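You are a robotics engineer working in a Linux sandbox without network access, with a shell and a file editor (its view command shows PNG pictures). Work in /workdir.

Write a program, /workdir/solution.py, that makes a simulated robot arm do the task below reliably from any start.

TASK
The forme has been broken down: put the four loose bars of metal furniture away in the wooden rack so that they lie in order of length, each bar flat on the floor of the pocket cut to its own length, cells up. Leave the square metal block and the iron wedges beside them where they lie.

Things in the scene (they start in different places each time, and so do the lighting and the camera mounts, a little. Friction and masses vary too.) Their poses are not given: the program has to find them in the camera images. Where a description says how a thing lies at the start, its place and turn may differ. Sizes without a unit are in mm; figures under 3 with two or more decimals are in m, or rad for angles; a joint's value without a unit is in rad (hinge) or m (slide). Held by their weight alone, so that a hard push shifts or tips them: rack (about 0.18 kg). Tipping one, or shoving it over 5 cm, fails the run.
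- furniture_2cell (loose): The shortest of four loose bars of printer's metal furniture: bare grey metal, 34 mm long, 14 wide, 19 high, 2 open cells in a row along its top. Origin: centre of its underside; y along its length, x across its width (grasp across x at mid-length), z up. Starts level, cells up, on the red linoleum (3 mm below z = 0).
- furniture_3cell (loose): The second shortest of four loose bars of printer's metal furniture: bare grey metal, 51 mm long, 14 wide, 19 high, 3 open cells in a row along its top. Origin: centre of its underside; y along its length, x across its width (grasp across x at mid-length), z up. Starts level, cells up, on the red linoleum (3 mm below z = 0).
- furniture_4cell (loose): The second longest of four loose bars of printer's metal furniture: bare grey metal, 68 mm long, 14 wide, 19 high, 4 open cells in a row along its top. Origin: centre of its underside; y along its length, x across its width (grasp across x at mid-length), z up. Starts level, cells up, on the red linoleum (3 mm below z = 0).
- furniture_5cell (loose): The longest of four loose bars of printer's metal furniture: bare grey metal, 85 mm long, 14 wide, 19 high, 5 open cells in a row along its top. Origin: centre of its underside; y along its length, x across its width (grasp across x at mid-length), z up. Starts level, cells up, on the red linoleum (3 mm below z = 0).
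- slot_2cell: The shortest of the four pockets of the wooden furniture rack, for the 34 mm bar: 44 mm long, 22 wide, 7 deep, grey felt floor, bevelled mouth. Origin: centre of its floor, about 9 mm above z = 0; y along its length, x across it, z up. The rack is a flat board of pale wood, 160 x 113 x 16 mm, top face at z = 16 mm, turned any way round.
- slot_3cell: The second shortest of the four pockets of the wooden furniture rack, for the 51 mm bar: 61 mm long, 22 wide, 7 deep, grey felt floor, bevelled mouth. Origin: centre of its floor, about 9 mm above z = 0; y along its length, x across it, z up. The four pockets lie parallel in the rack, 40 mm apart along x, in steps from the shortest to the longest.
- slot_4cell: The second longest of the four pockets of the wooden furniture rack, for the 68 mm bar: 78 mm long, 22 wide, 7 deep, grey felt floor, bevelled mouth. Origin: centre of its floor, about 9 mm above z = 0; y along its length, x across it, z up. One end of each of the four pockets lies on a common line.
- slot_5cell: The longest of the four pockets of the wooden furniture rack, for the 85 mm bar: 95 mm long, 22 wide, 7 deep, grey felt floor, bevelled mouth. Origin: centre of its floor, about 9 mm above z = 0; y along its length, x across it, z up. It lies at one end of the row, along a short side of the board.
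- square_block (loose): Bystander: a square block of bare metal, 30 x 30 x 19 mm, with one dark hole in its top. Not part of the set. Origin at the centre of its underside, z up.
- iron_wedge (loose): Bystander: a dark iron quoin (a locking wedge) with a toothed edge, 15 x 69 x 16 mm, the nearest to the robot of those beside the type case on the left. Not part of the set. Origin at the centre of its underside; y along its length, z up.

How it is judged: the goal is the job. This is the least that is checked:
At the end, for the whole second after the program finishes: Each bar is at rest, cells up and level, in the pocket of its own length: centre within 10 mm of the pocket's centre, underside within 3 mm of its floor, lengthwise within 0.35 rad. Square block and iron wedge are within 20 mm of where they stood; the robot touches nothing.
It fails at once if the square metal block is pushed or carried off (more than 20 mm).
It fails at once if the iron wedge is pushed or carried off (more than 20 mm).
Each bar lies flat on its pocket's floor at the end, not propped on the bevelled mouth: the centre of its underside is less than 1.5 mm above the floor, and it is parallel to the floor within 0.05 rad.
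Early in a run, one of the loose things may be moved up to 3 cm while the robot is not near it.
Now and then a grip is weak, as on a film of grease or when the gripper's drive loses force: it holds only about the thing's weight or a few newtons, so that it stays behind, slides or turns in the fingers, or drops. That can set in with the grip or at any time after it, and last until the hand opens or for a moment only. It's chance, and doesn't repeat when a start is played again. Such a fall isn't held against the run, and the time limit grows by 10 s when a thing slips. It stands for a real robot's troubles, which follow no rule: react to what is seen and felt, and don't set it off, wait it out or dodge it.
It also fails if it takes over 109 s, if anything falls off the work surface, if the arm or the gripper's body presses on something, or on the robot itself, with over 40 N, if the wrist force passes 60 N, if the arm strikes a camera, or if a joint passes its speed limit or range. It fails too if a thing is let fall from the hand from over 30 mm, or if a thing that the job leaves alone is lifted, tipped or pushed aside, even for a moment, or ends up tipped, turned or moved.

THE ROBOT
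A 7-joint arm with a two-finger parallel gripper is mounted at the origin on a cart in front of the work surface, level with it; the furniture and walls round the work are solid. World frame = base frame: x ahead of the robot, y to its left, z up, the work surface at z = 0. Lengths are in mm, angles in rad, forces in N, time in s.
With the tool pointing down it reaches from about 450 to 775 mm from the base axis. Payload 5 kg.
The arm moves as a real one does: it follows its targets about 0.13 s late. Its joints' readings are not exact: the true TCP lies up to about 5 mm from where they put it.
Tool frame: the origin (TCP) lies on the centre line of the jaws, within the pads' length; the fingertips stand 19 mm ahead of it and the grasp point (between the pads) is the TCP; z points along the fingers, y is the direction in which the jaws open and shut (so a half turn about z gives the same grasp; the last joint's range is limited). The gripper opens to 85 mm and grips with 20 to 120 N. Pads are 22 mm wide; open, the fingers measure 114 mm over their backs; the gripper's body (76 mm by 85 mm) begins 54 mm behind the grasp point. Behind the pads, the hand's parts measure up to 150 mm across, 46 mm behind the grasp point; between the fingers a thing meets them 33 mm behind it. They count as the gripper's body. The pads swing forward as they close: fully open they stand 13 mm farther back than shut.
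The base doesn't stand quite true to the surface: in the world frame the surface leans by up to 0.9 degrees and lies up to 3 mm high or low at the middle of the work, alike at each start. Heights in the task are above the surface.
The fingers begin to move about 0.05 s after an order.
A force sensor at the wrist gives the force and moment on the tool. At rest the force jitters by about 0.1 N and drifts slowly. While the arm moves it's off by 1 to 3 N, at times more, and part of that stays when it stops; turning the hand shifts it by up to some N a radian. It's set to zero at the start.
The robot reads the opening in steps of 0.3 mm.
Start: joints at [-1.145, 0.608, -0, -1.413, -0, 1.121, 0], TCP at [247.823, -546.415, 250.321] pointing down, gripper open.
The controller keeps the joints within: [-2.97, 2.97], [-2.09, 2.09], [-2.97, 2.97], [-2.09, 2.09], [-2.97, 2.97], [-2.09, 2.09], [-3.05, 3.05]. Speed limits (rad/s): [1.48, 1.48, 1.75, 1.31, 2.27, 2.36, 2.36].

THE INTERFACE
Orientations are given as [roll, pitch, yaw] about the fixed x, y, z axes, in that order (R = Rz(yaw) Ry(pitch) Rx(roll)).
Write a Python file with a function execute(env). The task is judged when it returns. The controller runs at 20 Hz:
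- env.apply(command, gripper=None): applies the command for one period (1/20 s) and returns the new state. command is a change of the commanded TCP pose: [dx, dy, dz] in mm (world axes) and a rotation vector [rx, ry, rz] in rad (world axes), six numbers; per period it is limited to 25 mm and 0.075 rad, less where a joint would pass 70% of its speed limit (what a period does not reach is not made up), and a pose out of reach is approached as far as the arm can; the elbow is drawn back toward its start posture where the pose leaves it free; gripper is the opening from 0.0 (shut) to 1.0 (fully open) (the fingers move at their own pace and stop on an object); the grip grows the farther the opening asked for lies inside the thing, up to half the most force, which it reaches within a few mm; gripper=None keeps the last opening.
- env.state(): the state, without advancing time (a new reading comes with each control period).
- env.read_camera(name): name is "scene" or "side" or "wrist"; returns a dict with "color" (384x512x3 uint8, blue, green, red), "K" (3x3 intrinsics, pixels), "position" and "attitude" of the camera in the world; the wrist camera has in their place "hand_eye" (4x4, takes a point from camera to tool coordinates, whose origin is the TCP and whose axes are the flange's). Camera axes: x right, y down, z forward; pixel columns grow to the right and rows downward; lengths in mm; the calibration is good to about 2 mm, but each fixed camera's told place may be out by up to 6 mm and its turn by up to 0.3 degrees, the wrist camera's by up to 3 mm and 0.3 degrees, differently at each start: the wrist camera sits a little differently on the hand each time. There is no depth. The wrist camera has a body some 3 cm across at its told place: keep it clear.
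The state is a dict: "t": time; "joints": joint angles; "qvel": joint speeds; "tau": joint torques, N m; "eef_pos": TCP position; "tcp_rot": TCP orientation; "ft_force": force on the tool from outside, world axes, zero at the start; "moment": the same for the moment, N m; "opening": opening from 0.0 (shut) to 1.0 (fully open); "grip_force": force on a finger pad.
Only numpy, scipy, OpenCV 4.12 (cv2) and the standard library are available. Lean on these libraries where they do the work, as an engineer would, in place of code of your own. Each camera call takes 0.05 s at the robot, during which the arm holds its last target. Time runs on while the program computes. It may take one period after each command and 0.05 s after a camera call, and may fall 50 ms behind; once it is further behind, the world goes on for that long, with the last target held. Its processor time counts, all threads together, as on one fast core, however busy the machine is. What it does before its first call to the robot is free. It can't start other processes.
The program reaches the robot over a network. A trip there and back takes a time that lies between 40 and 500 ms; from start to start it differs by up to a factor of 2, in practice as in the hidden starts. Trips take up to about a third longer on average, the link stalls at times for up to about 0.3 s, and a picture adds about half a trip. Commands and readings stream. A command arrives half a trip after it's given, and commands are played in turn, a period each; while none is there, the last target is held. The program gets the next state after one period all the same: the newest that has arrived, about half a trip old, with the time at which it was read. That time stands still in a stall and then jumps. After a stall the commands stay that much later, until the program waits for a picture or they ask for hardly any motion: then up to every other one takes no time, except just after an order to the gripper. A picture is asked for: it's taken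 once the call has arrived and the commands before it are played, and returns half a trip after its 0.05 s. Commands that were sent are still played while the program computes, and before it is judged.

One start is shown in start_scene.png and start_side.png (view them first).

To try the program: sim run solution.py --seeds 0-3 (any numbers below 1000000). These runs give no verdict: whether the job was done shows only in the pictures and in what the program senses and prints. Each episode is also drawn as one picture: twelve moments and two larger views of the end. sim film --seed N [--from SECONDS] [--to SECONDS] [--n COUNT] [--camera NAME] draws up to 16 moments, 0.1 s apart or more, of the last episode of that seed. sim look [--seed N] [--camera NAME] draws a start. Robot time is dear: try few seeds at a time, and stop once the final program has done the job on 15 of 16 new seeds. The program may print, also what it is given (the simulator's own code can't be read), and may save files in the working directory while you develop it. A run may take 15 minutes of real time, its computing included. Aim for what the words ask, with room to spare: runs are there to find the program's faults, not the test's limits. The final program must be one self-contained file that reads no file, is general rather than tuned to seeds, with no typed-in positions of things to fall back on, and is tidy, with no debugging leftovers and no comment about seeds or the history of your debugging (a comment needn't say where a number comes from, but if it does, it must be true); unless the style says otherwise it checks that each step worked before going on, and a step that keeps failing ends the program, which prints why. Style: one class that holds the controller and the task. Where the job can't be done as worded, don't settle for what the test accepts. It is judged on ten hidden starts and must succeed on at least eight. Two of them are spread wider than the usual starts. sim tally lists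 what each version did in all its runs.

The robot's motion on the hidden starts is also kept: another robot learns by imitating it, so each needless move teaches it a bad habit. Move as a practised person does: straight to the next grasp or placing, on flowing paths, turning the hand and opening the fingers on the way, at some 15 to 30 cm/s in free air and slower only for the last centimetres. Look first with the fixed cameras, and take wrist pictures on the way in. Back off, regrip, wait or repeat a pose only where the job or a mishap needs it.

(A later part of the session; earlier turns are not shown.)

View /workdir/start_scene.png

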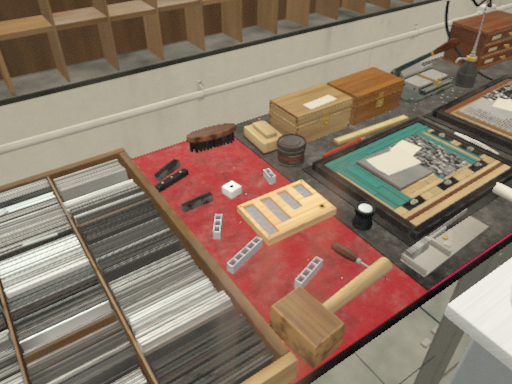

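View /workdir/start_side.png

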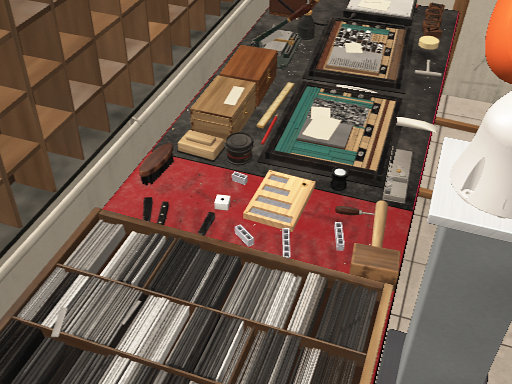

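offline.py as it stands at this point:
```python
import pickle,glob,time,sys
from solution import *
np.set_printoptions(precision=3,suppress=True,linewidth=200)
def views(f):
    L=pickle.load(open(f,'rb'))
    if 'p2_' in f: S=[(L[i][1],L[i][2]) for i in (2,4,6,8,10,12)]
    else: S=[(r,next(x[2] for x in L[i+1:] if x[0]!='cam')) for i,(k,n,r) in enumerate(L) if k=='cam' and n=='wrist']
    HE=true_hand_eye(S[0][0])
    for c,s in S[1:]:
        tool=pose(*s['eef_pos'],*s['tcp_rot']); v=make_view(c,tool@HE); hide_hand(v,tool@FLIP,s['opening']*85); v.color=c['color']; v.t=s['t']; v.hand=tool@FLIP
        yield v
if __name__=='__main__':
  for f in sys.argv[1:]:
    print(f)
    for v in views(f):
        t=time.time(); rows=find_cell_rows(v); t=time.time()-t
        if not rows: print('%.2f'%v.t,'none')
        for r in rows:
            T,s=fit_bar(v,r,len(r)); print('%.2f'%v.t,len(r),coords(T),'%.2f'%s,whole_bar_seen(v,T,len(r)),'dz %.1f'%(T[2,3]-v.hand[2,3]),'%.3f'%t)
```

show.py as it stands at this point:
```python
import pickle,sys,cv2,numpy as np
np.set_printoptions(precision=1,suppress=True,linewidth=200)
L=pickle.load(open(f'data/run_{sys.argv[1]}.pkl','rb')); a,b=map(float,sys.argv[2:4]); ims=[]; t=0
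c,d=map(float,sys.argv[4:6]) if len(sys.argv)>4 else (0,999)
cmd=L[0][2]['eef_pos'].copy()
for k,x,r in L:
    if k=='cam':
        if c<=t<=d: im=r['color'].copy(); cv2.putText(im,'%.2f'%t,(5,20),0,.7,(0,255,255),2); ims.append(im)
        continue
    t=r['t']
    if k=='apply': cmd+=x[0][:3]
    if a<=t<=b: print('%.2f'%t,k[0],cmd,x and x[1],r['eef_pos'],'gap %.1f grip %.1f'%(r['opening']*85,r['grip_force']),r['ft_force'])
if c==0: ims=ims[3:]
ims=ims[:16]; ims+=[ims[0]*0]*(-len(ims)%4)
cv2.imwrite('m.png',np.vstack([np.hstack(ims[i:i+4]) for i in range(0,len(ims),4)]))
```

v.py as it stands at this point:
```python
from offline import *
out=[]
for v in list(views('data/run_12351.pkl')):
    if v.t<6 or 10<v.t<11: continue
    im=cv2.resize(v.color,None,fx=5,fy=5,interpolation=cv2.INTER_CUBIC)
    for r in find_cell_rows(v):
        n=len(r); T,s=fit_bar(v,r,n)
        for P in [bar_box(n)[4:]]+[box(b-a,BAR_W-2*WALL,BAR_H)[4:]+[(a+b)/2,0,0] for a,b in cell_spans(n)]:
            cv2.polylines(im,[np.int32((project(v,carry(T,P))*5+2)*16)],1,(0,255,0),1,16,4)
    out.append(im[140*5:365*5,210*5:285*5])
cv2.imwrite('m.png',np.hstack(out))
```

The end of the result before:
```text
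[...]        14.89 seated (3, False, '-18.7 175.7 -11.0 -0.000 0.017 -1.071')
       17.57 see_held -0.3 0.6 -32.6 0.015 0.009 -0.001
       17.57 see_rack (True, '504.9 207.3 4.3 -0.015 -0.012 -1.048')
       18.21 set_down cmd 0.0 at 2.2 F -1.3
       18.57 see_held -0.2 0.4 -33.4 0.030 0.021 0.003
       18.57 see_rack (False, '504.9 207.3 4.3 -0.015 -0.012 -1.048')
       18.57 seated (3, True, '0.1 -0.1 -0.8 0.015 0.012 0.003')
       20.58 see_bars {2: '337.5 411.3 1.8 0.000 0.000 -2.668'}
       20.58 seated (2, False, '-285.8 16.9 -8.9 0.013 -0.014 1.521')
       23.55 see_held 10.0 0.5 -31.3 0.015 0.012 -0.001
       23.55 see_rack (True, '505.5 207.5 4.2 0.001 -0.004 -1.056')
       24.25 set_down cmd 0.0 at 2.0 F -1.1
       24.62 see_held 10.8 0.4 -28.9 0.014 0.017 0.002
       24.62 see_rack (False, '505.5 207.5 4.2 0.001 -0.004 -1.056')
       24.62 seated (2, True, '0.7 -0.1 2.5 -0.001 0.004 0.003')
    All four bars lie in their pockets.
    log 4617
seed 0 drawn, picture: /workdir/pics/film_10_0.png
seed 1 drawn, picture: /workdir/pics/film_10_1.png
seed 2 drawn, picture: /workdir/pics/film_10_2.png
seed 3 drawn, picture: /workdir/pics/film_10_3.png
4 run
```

```bash
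cd /workdir; cat job.py | sed -n 75,420p; cat > v.py <<'E'
from offline import *
out=[]
for f,ts,R in(('75396',(8.04,12.5),(445.2,227.9,3.7,0,0,1.682)),('12351',(7.56,20.09,22.43),(459.9,204.3,4.8,0,0,1.254)),('4617',(20.58,24.62),(505.5,207.5,4.2,0,0,-1.056)),('79239',(14.85,),(473.6,218.5,5,0,0,2.148))):
    for v in views(f'data/run_{f}.pkl'):
        if min(abs(v.t-np.array(ts)))<.02:
            q=np.array(R); T,s=match_rack(v,q[:2]-15,q[:2]+15,q[5]+.06*np.arange(-1,2),q[2]); T2,s2=fit_rack(v,T); print(f,v.t,coords(T),s,coords(T2),s2,fit_rack(v,pose(*R))[1]); out.append(v.color)
cv2.imwrite('m.png',np.vstack([np.hstack(out[:4]),np.hstack(out[4:])]))
E
python3 show.py 12351 20.8 22.5 | cut -c1-140; python3 v.py
```

View /workdir/m.png

```text

def raised(q, z):
    return np.r_[q[:2], max(q[2], z), q[3:]]


# ---------------------------------------------------------------- the robot and its job

class FurnitureJob:
    def __init__(self, env):
        self.env = env
        self.state = env.state()
        self.target = coords(self.hand())  # the commanded pose of the hand
        self.order = None                  # a finger gap still to be sent
        self.hand_eye = None
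        self.rack = None
        self.bars = {}                     # last known pose of each bar
        self.stowed = set()
        self.heights = []                  # (x, y, height of the surface, its uncertainty)
        self.mat = None                    # outline of the linoleum
        self.open_ground = None            # map of where nothing tall stands: corner, step, distance to the rest

    # ------------------------------------------------------------ control

    def hand(self):
        return pose(*self.state["eef_pos"], *self.state["tcp_rot"]) @ FLIP

    def gap(self):
        return self.state["opening"] * FULL_GAP

    def lag(self):
        """How far the hand is from its target, a turn counted at the camera's distance."""
        behind = unwound(self.hand(), self.target[5]) - self.target
        return np.linalg.norm(behind * [1, 1, 1, 100, 100, 100])

    def empty(self):
        return self.gap() < BAR_W - 4

    def step(self, target=None):
        """Command one period's motion, or hold still for a period."""
        target = self.target if target is None else target
        turn = Rotation.from_euler("xyz", target[3:]) * Rotation.from_euler("xyz", self.target[3:]).inv()
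        gripper = None if self.order is None else self.order / FULL_GAP
        self.state = self.env.apply(np.r_[target[:3] - self.target[:3], turn.as_rotvec()], gripper)
        self.target, self.order = np.array(target), None

    def wait_for(self, condition, seconds):
        for _ in range(round(seconds / PERIOD)):
            if condition():
                return True
            self.step()
        return condition()

    def move(self, *waypoints, landing=SPEED, gap=None, gap_at=0.0, stop=lambda: False):
        """Flow through the waypoints, setting the fingers a share of the way along. False if stop() cut it short."""
        targets = pace(round_corners([self.target, *waypoints]), landing)
        for i, target in enumerate(targets):
            if gap is not None and i == int(gap_at * len(targets)):
                self.order = gap
            self.step(target)
            if stop():
                return False
        return True

    def travel(self, goal, z, **options):
        """Go to the goal in an arch no lower than z, keeping away from the robot's base."""
        start, end = raised(self.target, z), raised(goal, z)
        between = [start + (end - start) * u for u in (0.25, 0.5, 0.75)]
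        between = [np.r_[q[:2] * 500 / np.hypot(*q[:2]), q[2:]] for q in between if np.hypot(*q[:2]) < 440]
        waypoints = [start] * int(start[2] > self.target[2] + 1) + between + [end] * int(end[2] > goal[2] + 1)
        return self.move(*waypoints, goal, **options)

    def pushed_back(self, force):
        """A test for the hand being pushed up by this much more than it is now."""
        rest = self.state["ft_force"][2]
        return lambda: self.state["ft_force"][2] - rest > force

    def grip(self):
        """Close the fingers, rising by as much as the pads swing down; True if they hold something."""
        self.order = 0.0
        self.step(raised(self.target, self.target[2] + 0.3))
        self.wait_for(lambda: self.state["grip_force"] > 15 or self.empty(), 0.6)
        return not self.empty()

    def release(self, gap):
        self.order = gap
        if not self.wait_for(lambda: self.gap() > gap - 6, 1.5):
            raise RuntimeError("the fingers do not open")

    def set_down(self, goal, margin):
        """Lower the held bar to the goal, the last margin slowly, yielding if it touches. False if it is lost."""
        knocked = self.pushed_back(7)
        above = raised(goal, goal[2] + margin)
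        self.move(raised(above, (self.target[2] + above[2]) / 2), above, landing=60,
                  stop=lambda: knocked() or self.empty())
        touched = self.pushed_back(2.5)
        while not (touched() or knocked() or self.empty()) and self.target[2] > goal[2] + 0.01:
            self.step(raised(goal, self.target[2] - 7 * PERIOD))
        if touched() or knocked():
            self.step(raised(self.target, self.hand()[2, 3] + 0.3))
        return not self.empty()

    # ------------------------------------------------------------ seeing

    def fixed_view(self, name):
        shot = self.env.read_camera(name)
        return make_view(shot, pose(*shot["position"], *shot["attitude"]))

    def wrist_view(self):
        """A wrist picture, taken as the hand comes to rest."""
        self.wait_for(lambda: self.lag() < 5, 0.8)
        shot = self.env.read_camera("wrist")
        self.state = self.env.state()
        if self.lag() > 1.5:
            self.wait_for(lambda: self.lag() < 0.3, 0.4)
            shot = self.env.read_camera("wrist")
            self.state = self.env.state()
            self.target = unwound(self.hand(), self.target[5])
        view = make_view(shot, self.hand() @ FLIP @ self.hand_eye)
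        hide_hand(view, self.hand(), self.gap())
        return view

    def surface(self, T):
        """Height of the work surface under a pose, from a plane through all the heights measured so far."""
        rows = [np.array([1, x - T[0, 3], y - T[1, 3], z]) / doubt for x, y, z, doubt in self.heights]
        system = np.array(rows + [[0, 100, 0, 0], [0, 0, 100, 0]])
        return np.linalg.lstsq(system[:, :3], system[:, 3], rcond=None)[0][0]

    def survey(self):
        """Find the linoleum, the rack and the bars with the fixed cameras."""
        self.hand_eye = true_hand_eye(self.env.read_camera("wrist"))
        views = [self.fixed_view("scene"), self.fixed_view("side")]
        self.mat = lift(views[0], mat_outline(views[0]), MAT_Z)[:, :2]
        low, high = self.mat.min(0) - 70, self.mat.max(0) + 70
        for view in views:
            rough, score = match_rack(view, low, high, np.arange(48) * np.pi / 24)
            self.rack, support = fit_rack(view, rough)
            if score > 0.55 and support > 0.7:
                break
        else:
            raise RuntimeError("the rack is not in sight")
        self.heights.append((*self.rack[:3, 3], 4.0))
        self.spot_bars(views, BARS)

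        step = 4.0
        ground = from_above(views[0], np.uint8(views[0].mat), low, MAT_Z, step, (high - low) / step)
        paint(ground, (carry(self.rack, box(RACK[0] + 50, RACK[1] + 50, 0))[:, :2] - low) / step)
        ground = cv2.morphologyEx(ground, cv2.MORPH_CLOSE, cv2.getStructuringElement(cv2.MORPH_ELLIPSE, (17, 17)))
        self.open_ground = low, step, step * cv2.distanceTransform(ground, cv2.DIST_L2, 3)

    def spot_bars(self, views, wanted):
        """Give each wanted bar the patch of metal that fits it best in either fixed camera."""
        things = []
        for patch in (p for view in views for p in spot_metal(view, self.rack)):
            twin = next((t for t in things if np.linalg.norm((t[0][1] - patch[0][1])[:3, 3]) < 20), None)
            if twin is None:
                things.append(patch)
            else:
                twin[:] = [min(pair, key=lambda fit: fit[0]) for pair in zip(twin, patch)]
        kinds = [BARS.index(n) for n in wanted] + [len(BARS)]
        misfits = np.array([[min(t[k][0], 6.0) for k in kinds] for t in things]).reshape(-1, len(kinds))
        for i, j in zip(*linear_sum_assignment(misfits)):
            if j < len(wanted) and misfits[i, j] < 6:
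                self.bars[wanted[j]] = things[i][kinds[j]][1]

    def see_rack(self, view):
        """Update the rack's pose from a wrist picture; False if it cannot be made out."""
        view = SimpleNamespace(**{**vars(view), "hidden": view.hidden.copy()})
        for n, bar in self.bars.items():
            if self.over_rack(bar):
                paint(view.hidden, project(view, carry(bar, bar_box(n))))
        q = coords(self.rack)
        for reach, turns in ((15, 1), (45, 6)):
            rough, score = match_rack(view, q[:2] - reach, q[:2] + reach, q[5] + 0.06 * np.arange(-turns, turns + 1), q[2])
            rack, support = fit_rack(view, rough)
            if score > 0.15 and support > 0.75:
                self.rack = rack
                self.heights.append((*rack[:3, 3], 1.5))
                return True
        return False

    def see_bars(self, view):
        """Update the bars that a wrist picture shows whole and cells up, and return their names."""
        seen = []
        for row in find_cell_rows(view):
            n = len(row)
            bar, support = fit_bar(view, row, n)
            if support < 0.7 or not whole_bar_seen(view, bar, n):
                continue
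            doubt = (np.linalg.norm(bar[:3, 3] - view.eye) / 200) ** 2 * 3.5 / (n - 1)
            if not self.over_rack(bar) and tilt(bar) < 0.05 and bar[2, 3] < self.surface(bar) + MAT_Z + 7 + 2 * doubt:
                self.heights.append((*bar[:2, 3], bar[2, 3] - MAT_Z, doubt))
                bar = at_height(view, bar, self.surface(bar) + MAT_Z)
            self.bars[n] = bar
            seen.append(n)
        return seen

    def see_held(self, view, n):
        """Pose in the hand of the bar between the fingers, or None if it cannot be made out."""
        hand = self.hand()
        for row in find_cell_rows(view):
            if len(row) <= n:
                bar, support = fit_bar(view, row, n)
                held = facing(np.linalg.inv(hand) @ bar, 0)
                if support > 0.45 and abs(held[1, 3]) < 7 and abs(held[2, 3] + GRIP_Z) < 14:
                    return held
        return None

    def over_rack(self, T):
        return (2 * abs(local(self.rack, T[:3, 3])[:2]) < RACK[:2]).all()

    def seated(self, view, n):
        """Whether the bar, as this picture shows it, lies flat between its pocket's walls."""
        if not self.over_rack(self.bars[n]):
            return False
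        self.see_rack(view)
        floor = self.rack @ pocket(n)
        bar = np.linalg.inv(floor) @ at_height(view, self.bars[n], floor[2, 3])
        inside = 2 * abs(carry(bar, bar_box(n))[:4, :2]) < [n * CELL + POCKET_PLAY + 0.5, POCKET_W + 1]
        return inside.all() and tilt(bar) < 0.1 and abs(self.bars[n][2, 3] - floor[2, 3]) < 5

    # ------------------------------------------------------------ the task

    def finger_room(self, n, shift=0.0, view=None):
        """Free space round the fingers when they straddle a bar this far from its middle."""
        bar = self.bars[n]
        grid = np.stack(np.meshgrid(np.arange(-16, 17, 2.0), np.r_[-34:-11, 12:35], [0.0]), -1).reshape(-1, 3)
        points = carry(bar, grid + [shift, 0, 0])
        taken = np.zeros(len(grid), bool)
        for m, other in self.bars.items():
            if m != n:
                taken |= (2 * abs(local(other, points)[:, :2]) < [m * CELL, BAR_W]).all(1)
        if not self.over_rack(bar):
            taken |= (2 * abs(local(self.rack, points)[:, :2]) < RACK[:2]).all(1)
            if view is not None:
                things = paint(np.uint8(~view.mat & (view.hidden == 0)), project(view, carry(bar, bar_box(n))), 0)
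                things = cv2.morphologyEx(things, cv2.MORPH_OPEN, np.ones((9, 9)))
                taken |= np.all([lookup(things, project(view, points + [0, 0, z])) for z in (1, 12)], axis=0)
        outside = abs(grid[taken, :2]) - [PAD_W / 2, GRASP_GAP / 2 + FINGER_T]
        return outside.max(1).min(initial=4.0)

    def next_bar(self):
        """The longest bar that has room for the fingers beside it."""
        left = [n for n in BARS if n not in self.stowed]
        return max(left, key=lambda n: (n in self.bars, n in self.bars and self.finger_room(n) > 0, n))

    def grasp_yaw(self, n):
        """The way round to take a bar that needs the least turning, there and on to its pocket."""
        ends = wrist_turns(self.rack @ pocket(n))
        return min(wrist_turns(self.bars[n]), key=lambda yaw: abs(yaw - self.target[5]) + abs(ends - yaw).min())

    def look_at(self, n):
        """Come in above a bar, lined up with it; returns the wrist picture that shows it, or None."""
        for _ in range(3):
            bar, yaw = self.bars[n], self.grasp_yaw(n)
            z = self.surface(bar) + HIGH_CLEAR + TIP + RACK[2] * self.over_rack(bar)
            self.travel(np.r_[bar[:2, 3], z, 0, 0, yaw], z, gap=LOOK_GAP, gap_at=0.5)
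            view = self.wrist_view()
            if n not in self.see_bars(view):
                return None
            offset = unwound(facing(self.bars[n], yaw), yaw) - self.target
            if np.hypot(*offset[:2]) < 50 and abs(offset[5]) < 0.6:
                break
        return view

    def pick(self, n, view):
        """Take the bar below the hand; returns what went wrong, if anything."""
        yaw = self.target[5]
        shifts = sorted(np.arange(-2 * n, 2 * n + 1) * 2.5, key=abs)
        shift = max(shifts, key=lambda s: self.finger_room(n, s, view) - 0.1 * abs(s))
        gap = np.clip(GRASP_GAP + 2 * (self.finger_room(n, shift, view) - 2), BAR_W + 6, GRASP_GAP)
        goal = unwound(facing(self.bars[n] @ pose(shift, 0, GRIP_Z), yaw), yaw)
        if not self.move(raised(goal, goal[2] + 30), goal, landing=70, gap=gap, stop=self.pushed_back(8)):
            return "the fingers met something on the way down"
        self.wait_for(lambda: self.lag() < 5, 0.6)
        return None if self.grip() else "the fingers closed on nothing"

    def carry_height(self, n, goal):
        """Carry low over the open linoleum and the rack, and higher past anything else."""
        corner, step, room = self.open_ground
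        line = np.linspace(self.target[:2], goal[:2], 20)[4:-2]
        low = lookup(room, (line - corner) / step).min() > max(n * CELL / 2, 25)
        return self.surface(self.rack) + (LOW_CLEAR if low else HIGH_CLEAR) + GRIP_Z

    def place(self, n):
        """Lay the held bar in its pocket; returns what went wrong, if anything."""
        floor = self.rack @ pocket(n)
        yaw = min(wrist_turns(floor), key=lambda y: abs(y - self.target[5]))
        held = facing(np.linalg.inv(pose(*self.target)) @ self.bars[n], 0)
        goal = unwound(facing(floor, yaw) @ np.linalg.inv(held), yaw)
        hover = raised(goal, self.surface(self.rack) + LOW_CLEAR + GRIP_Z - 6)
        if not self.travel(hover, self.carry_height(n, goal), stop=self.empty):
            self.bars[n] = self.hand() @ held
            return "it slipped from the fingers"
        view = self.wrist_view()
        seen = self.see_held(view, n)
        held = held if seen is None else seen
        self.bars[n] = self.hand() @ held
        if not self.see_rack(view):
            raise RuntimeError("the rack cannot be made out")
        goal = unwound(facing(self.rack @ pocket(n), yaw) @ np.linalg.inv(held), yaw)
        if not self.set_down(goal, 1.4 if seen is not None else 12.0):
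            return "it slipped from the fingers"
        self.release(GRASP_GAP)
        view = self.wrist_view()
        seen = self.see_held(view, n)
        if seen is None:
            return "it is not to be seen in its pocket"
        self.bars[n] = self.hand() @ seen
        if not self.seated(view, n):
            return "it does not lie flat in its pocket"
        self.stowed.add(n)
        return None

    def put_away(self, n):
        """Bring one bar to its pocket; returns what went wrong, if anything."""
        if n not in self.bars:
            self.search(n, self.mat.mean(0))
        view = self.look_at(n)
        if view is None:
            self.search(n, self.bars.pop(n)[:2, 3])
            return "it was not where it was expected"
        if self.seated(view, n):
            self.stowed.add(n)
            return None
        return self.pick(n, view) or self.place(n)

    def search(self, n, near):
        z = self.surface(self.rack) + 170
        self.travel(np.r_[near, z, 0, 0, self.target[5]], z, gap=LOOK_GAP, gap_at=0.4)
        view = self.wrist_view()
        if n not in self.see_bars(view):
            self.fixed_view("scene"); self.fixed_view("side")
            raise RuntimeError("lost")

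    def run(self):
        self.survey()
        tries = dict.fromkeys(BARS, 0)
        while len(self.stowed) < len(BARS):
            n = self.next_bar()
            trouble = self.put_away(n)
            if trouble:
                print(f"{n}-cell bar: {trouble}")
                tries[n] += 1
                if tries[n] == MAX_TRIES:
                    raise RuntimeError(f"{MAX_TRIES} tries at the {n}-cell bar have failed")
                self.search(n)
20.84 a [666.9 197.9  31.4] None [666.9 197.9  34.8] gap 25.1 grip 0.0 [ 0.2  1.3 -1. ]
20.89 a [666.9 197.9  31.7] 0.0 [666.8 197.9  33. ] gap 25.1 grip 0.0 [-0.3  0.9 -1.1]
20.94 a [666.9 197.9  31.7] None [666.8 197.9  32.1] gap 25.1 grip 0.0 [-0.   1.7 -0.6]
20.98 a [666.9 197.9  31.7] None [666.9 197.9  31.8] gap 21.6 grip 0.0 [ 0.2  1.7 -0.1]
21.04 a [666.9 197.9  31.7] None [666.9 197.9  31.8] gap 13.0 grip 18.3 [-0.5  1.1  7.9]
21.09 a [666.9 197.9  32.8] None [667. 198.  32.] gap 11.5 grip 60.5 [-0.2  1.2  3.8]
21.14 a [666.9 197.9  36. ] None [667. 198.  32.] gap 11.5 grip 60.6 [-0.2  1.1  4.2]
21.19 a [666.9 197.9  41.4] None [667.  197.9  32.1] gap 11.5 grip 60.1 [ 0.5  1.5 -1.2]
21.24 a [666.9 197.9  48.8] None [666.8 197.9  33.1] gap 11.5 grip 60.1 [ 0.1  1.4 -1.9]
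21.28 a [666.8 198.   56.7] None [666.8 197.9  35.1] gap 11.5 grip 60.1 [ 0.3  1.8 -2.4]
21.34 a [664.5 198.3  62.9] None [666.7 197.9  40. ] gap 11.5 grip 60.1 [-0.   1.6 -2.1]
21.38 a [659.2 199.2  68.2] None [666.7 197.9  44.9] gap 11.5 grip 60.1 [ 0.3  1.  -1.4]
21.44 a [650.9 200.5  72.3] None [666.2 198.   52.6] gap 11.5 grip 60.1 [ 1.4  0.9 -0.4]
21.49 a [640.8 202.   74.8] None [664.2 198.4  59. ] gap 11.5 grip 60.1 [ 1.9  1.2 -0.5]
21.54 a [630.4 203.7  76.2] None [660.1 199.   64.6] gap 11.5 grip 60.1 [1.8 1.4 0.1]
21.59 a [619.6 205.4  76.8] None [653.5 200.   69. ] gap 11.5 grip 60.1 [1.3 0.8 0.5]
21.64 a [608.5 207.1  76.9] None [645.1 201.4  72.3] gap 11.5 grip 60.1 [1.7 1.5 0.8]
21.69 a [597.1 208.9  76.9] None [635.6 203.   74.5] gap 11.5 grip 60.1 [0.8 1.7 1.1]
21.74 a [585.3 210.8  76.9] None [625.3 204.6  75.7] gap 11.5 grip 60.1 [0.2 0.7 0.7]
21.79 a [573.2 212.7  76.9] None [614.5 206.3  76.3] gap 11.5 grip 60.1 [0.4 1.9 0.1]
21.84 a [561.  214.6  76.9] None [603.3 208.1  76.6] gap 11.5 grip 60.1 [0.6 1.3 0.3]
21.89 a [550.5 216.3  76.9] None [591.7 210.   76.7] gap 11.5 grip 60.1 [-1.1  0.4 -0.1]
21.94 a [541.9 217.6  76.9] None [579.9 211.8  76.8] gap 11.5 grip 60.1 [ 0.3  1.7 -1.2]
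21.99 a [535.1 218.7  76.9] None [568.2 213.7  76.8] gap 11.5 grip 60.1 [-1.2  1.5  0.1]
22.04 a [530.4 219.4  76.4] None [557.5 215.4  76.8] gap 11.5 grip 60.1 [-1.   1.5 -0.3]
22.08 a [528.1 219.8  74.6] None [549.6 216.6  76.9] gap 11.5 grip 60.1 [-1.3  1.8 -0.5]
22.14 a [527.9 219.8  71.9] None [540.5 218.   76.7] gap 11.5 grip 60.1 [-1.3  2.7 -0.5]
22.19 a [527.9 219.8  70.9] None [534.9 218.9  76.2] gap 11.5 grip 60.1 [-2.1  2.2  0. ]
22.24 a [527.9 219.8  70.9] None [531.4 219.5  74.9] gap 11.5 grip 60.1 [-0.9  2.2  0.1]
22.28 a [527.9 219.8  70.9] None [529.8 219.7  73.5] gap 11.5 grip 60.1 [-0.8  1.6 -0.1]
22.43 s [527.9 219.8  70.9] None [528.1 219.8  71.2] gap 11.5 grip 60.1 [-0.4  1.7 -0.5]
75396 8.0417 [445.2   233.9     3.7     0.      0.      1.682] 0.3718118965625763 [444.885 233.74    4.241   0.002   0.004   1.68 ] 0.6044776119402985 0.972027972027972
75396 12.5 [445.2   233.9     3.7     0.      0.      1.682] 0.5982997417449951 [444.449 232.899   3.81    0.007   0.014   1.686] 0.48756218905472637 0.8403755868544601
12351 7.5583 [462.9   210.3     4.8     0.      0.      1.254] 0.361157089471817 [460.254 205.305   4.454  -0.001   0.004   1.255] 0.6590909090909091 0.8970588235294118
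12351 20.0917 [474.9   204.3     4.8     0.      0.      1.194] 0.026683228090405464 [474.9   204.3     4.8     0.      0.      1.194] 0.0 0.0
12351 22.4333 [456.9   198.3     4.8     0.      0.      1.254] 0.2972652316093445 [456.325 196.859   4.869  -0.002   0.      1.237] 0.30357142857142855 0.7230769230769231
4617 20.5833 [490.5   222.5     4.2     0.      0.     -1.116] 0.010838368907570839 [490.5   222.5     4.2     0.      0.     -1.116] 0.0 0.0
4617 24.6167 [502.5   213.5     4.2     0.      0.     -0.996] 0.3136819005012512 [505.089 208.07    4.751  -0.006  -0.004  -1.052] 0.7560975609756098 0.7580645161290323
79239 14.85 [476.6   215.5     5.      0.      0.      2.148] 0.06426209211349487 [477.492 216.072   5.487  -0.     -0.      2.141] 0.4318181818181818 0.8653846153846154
```

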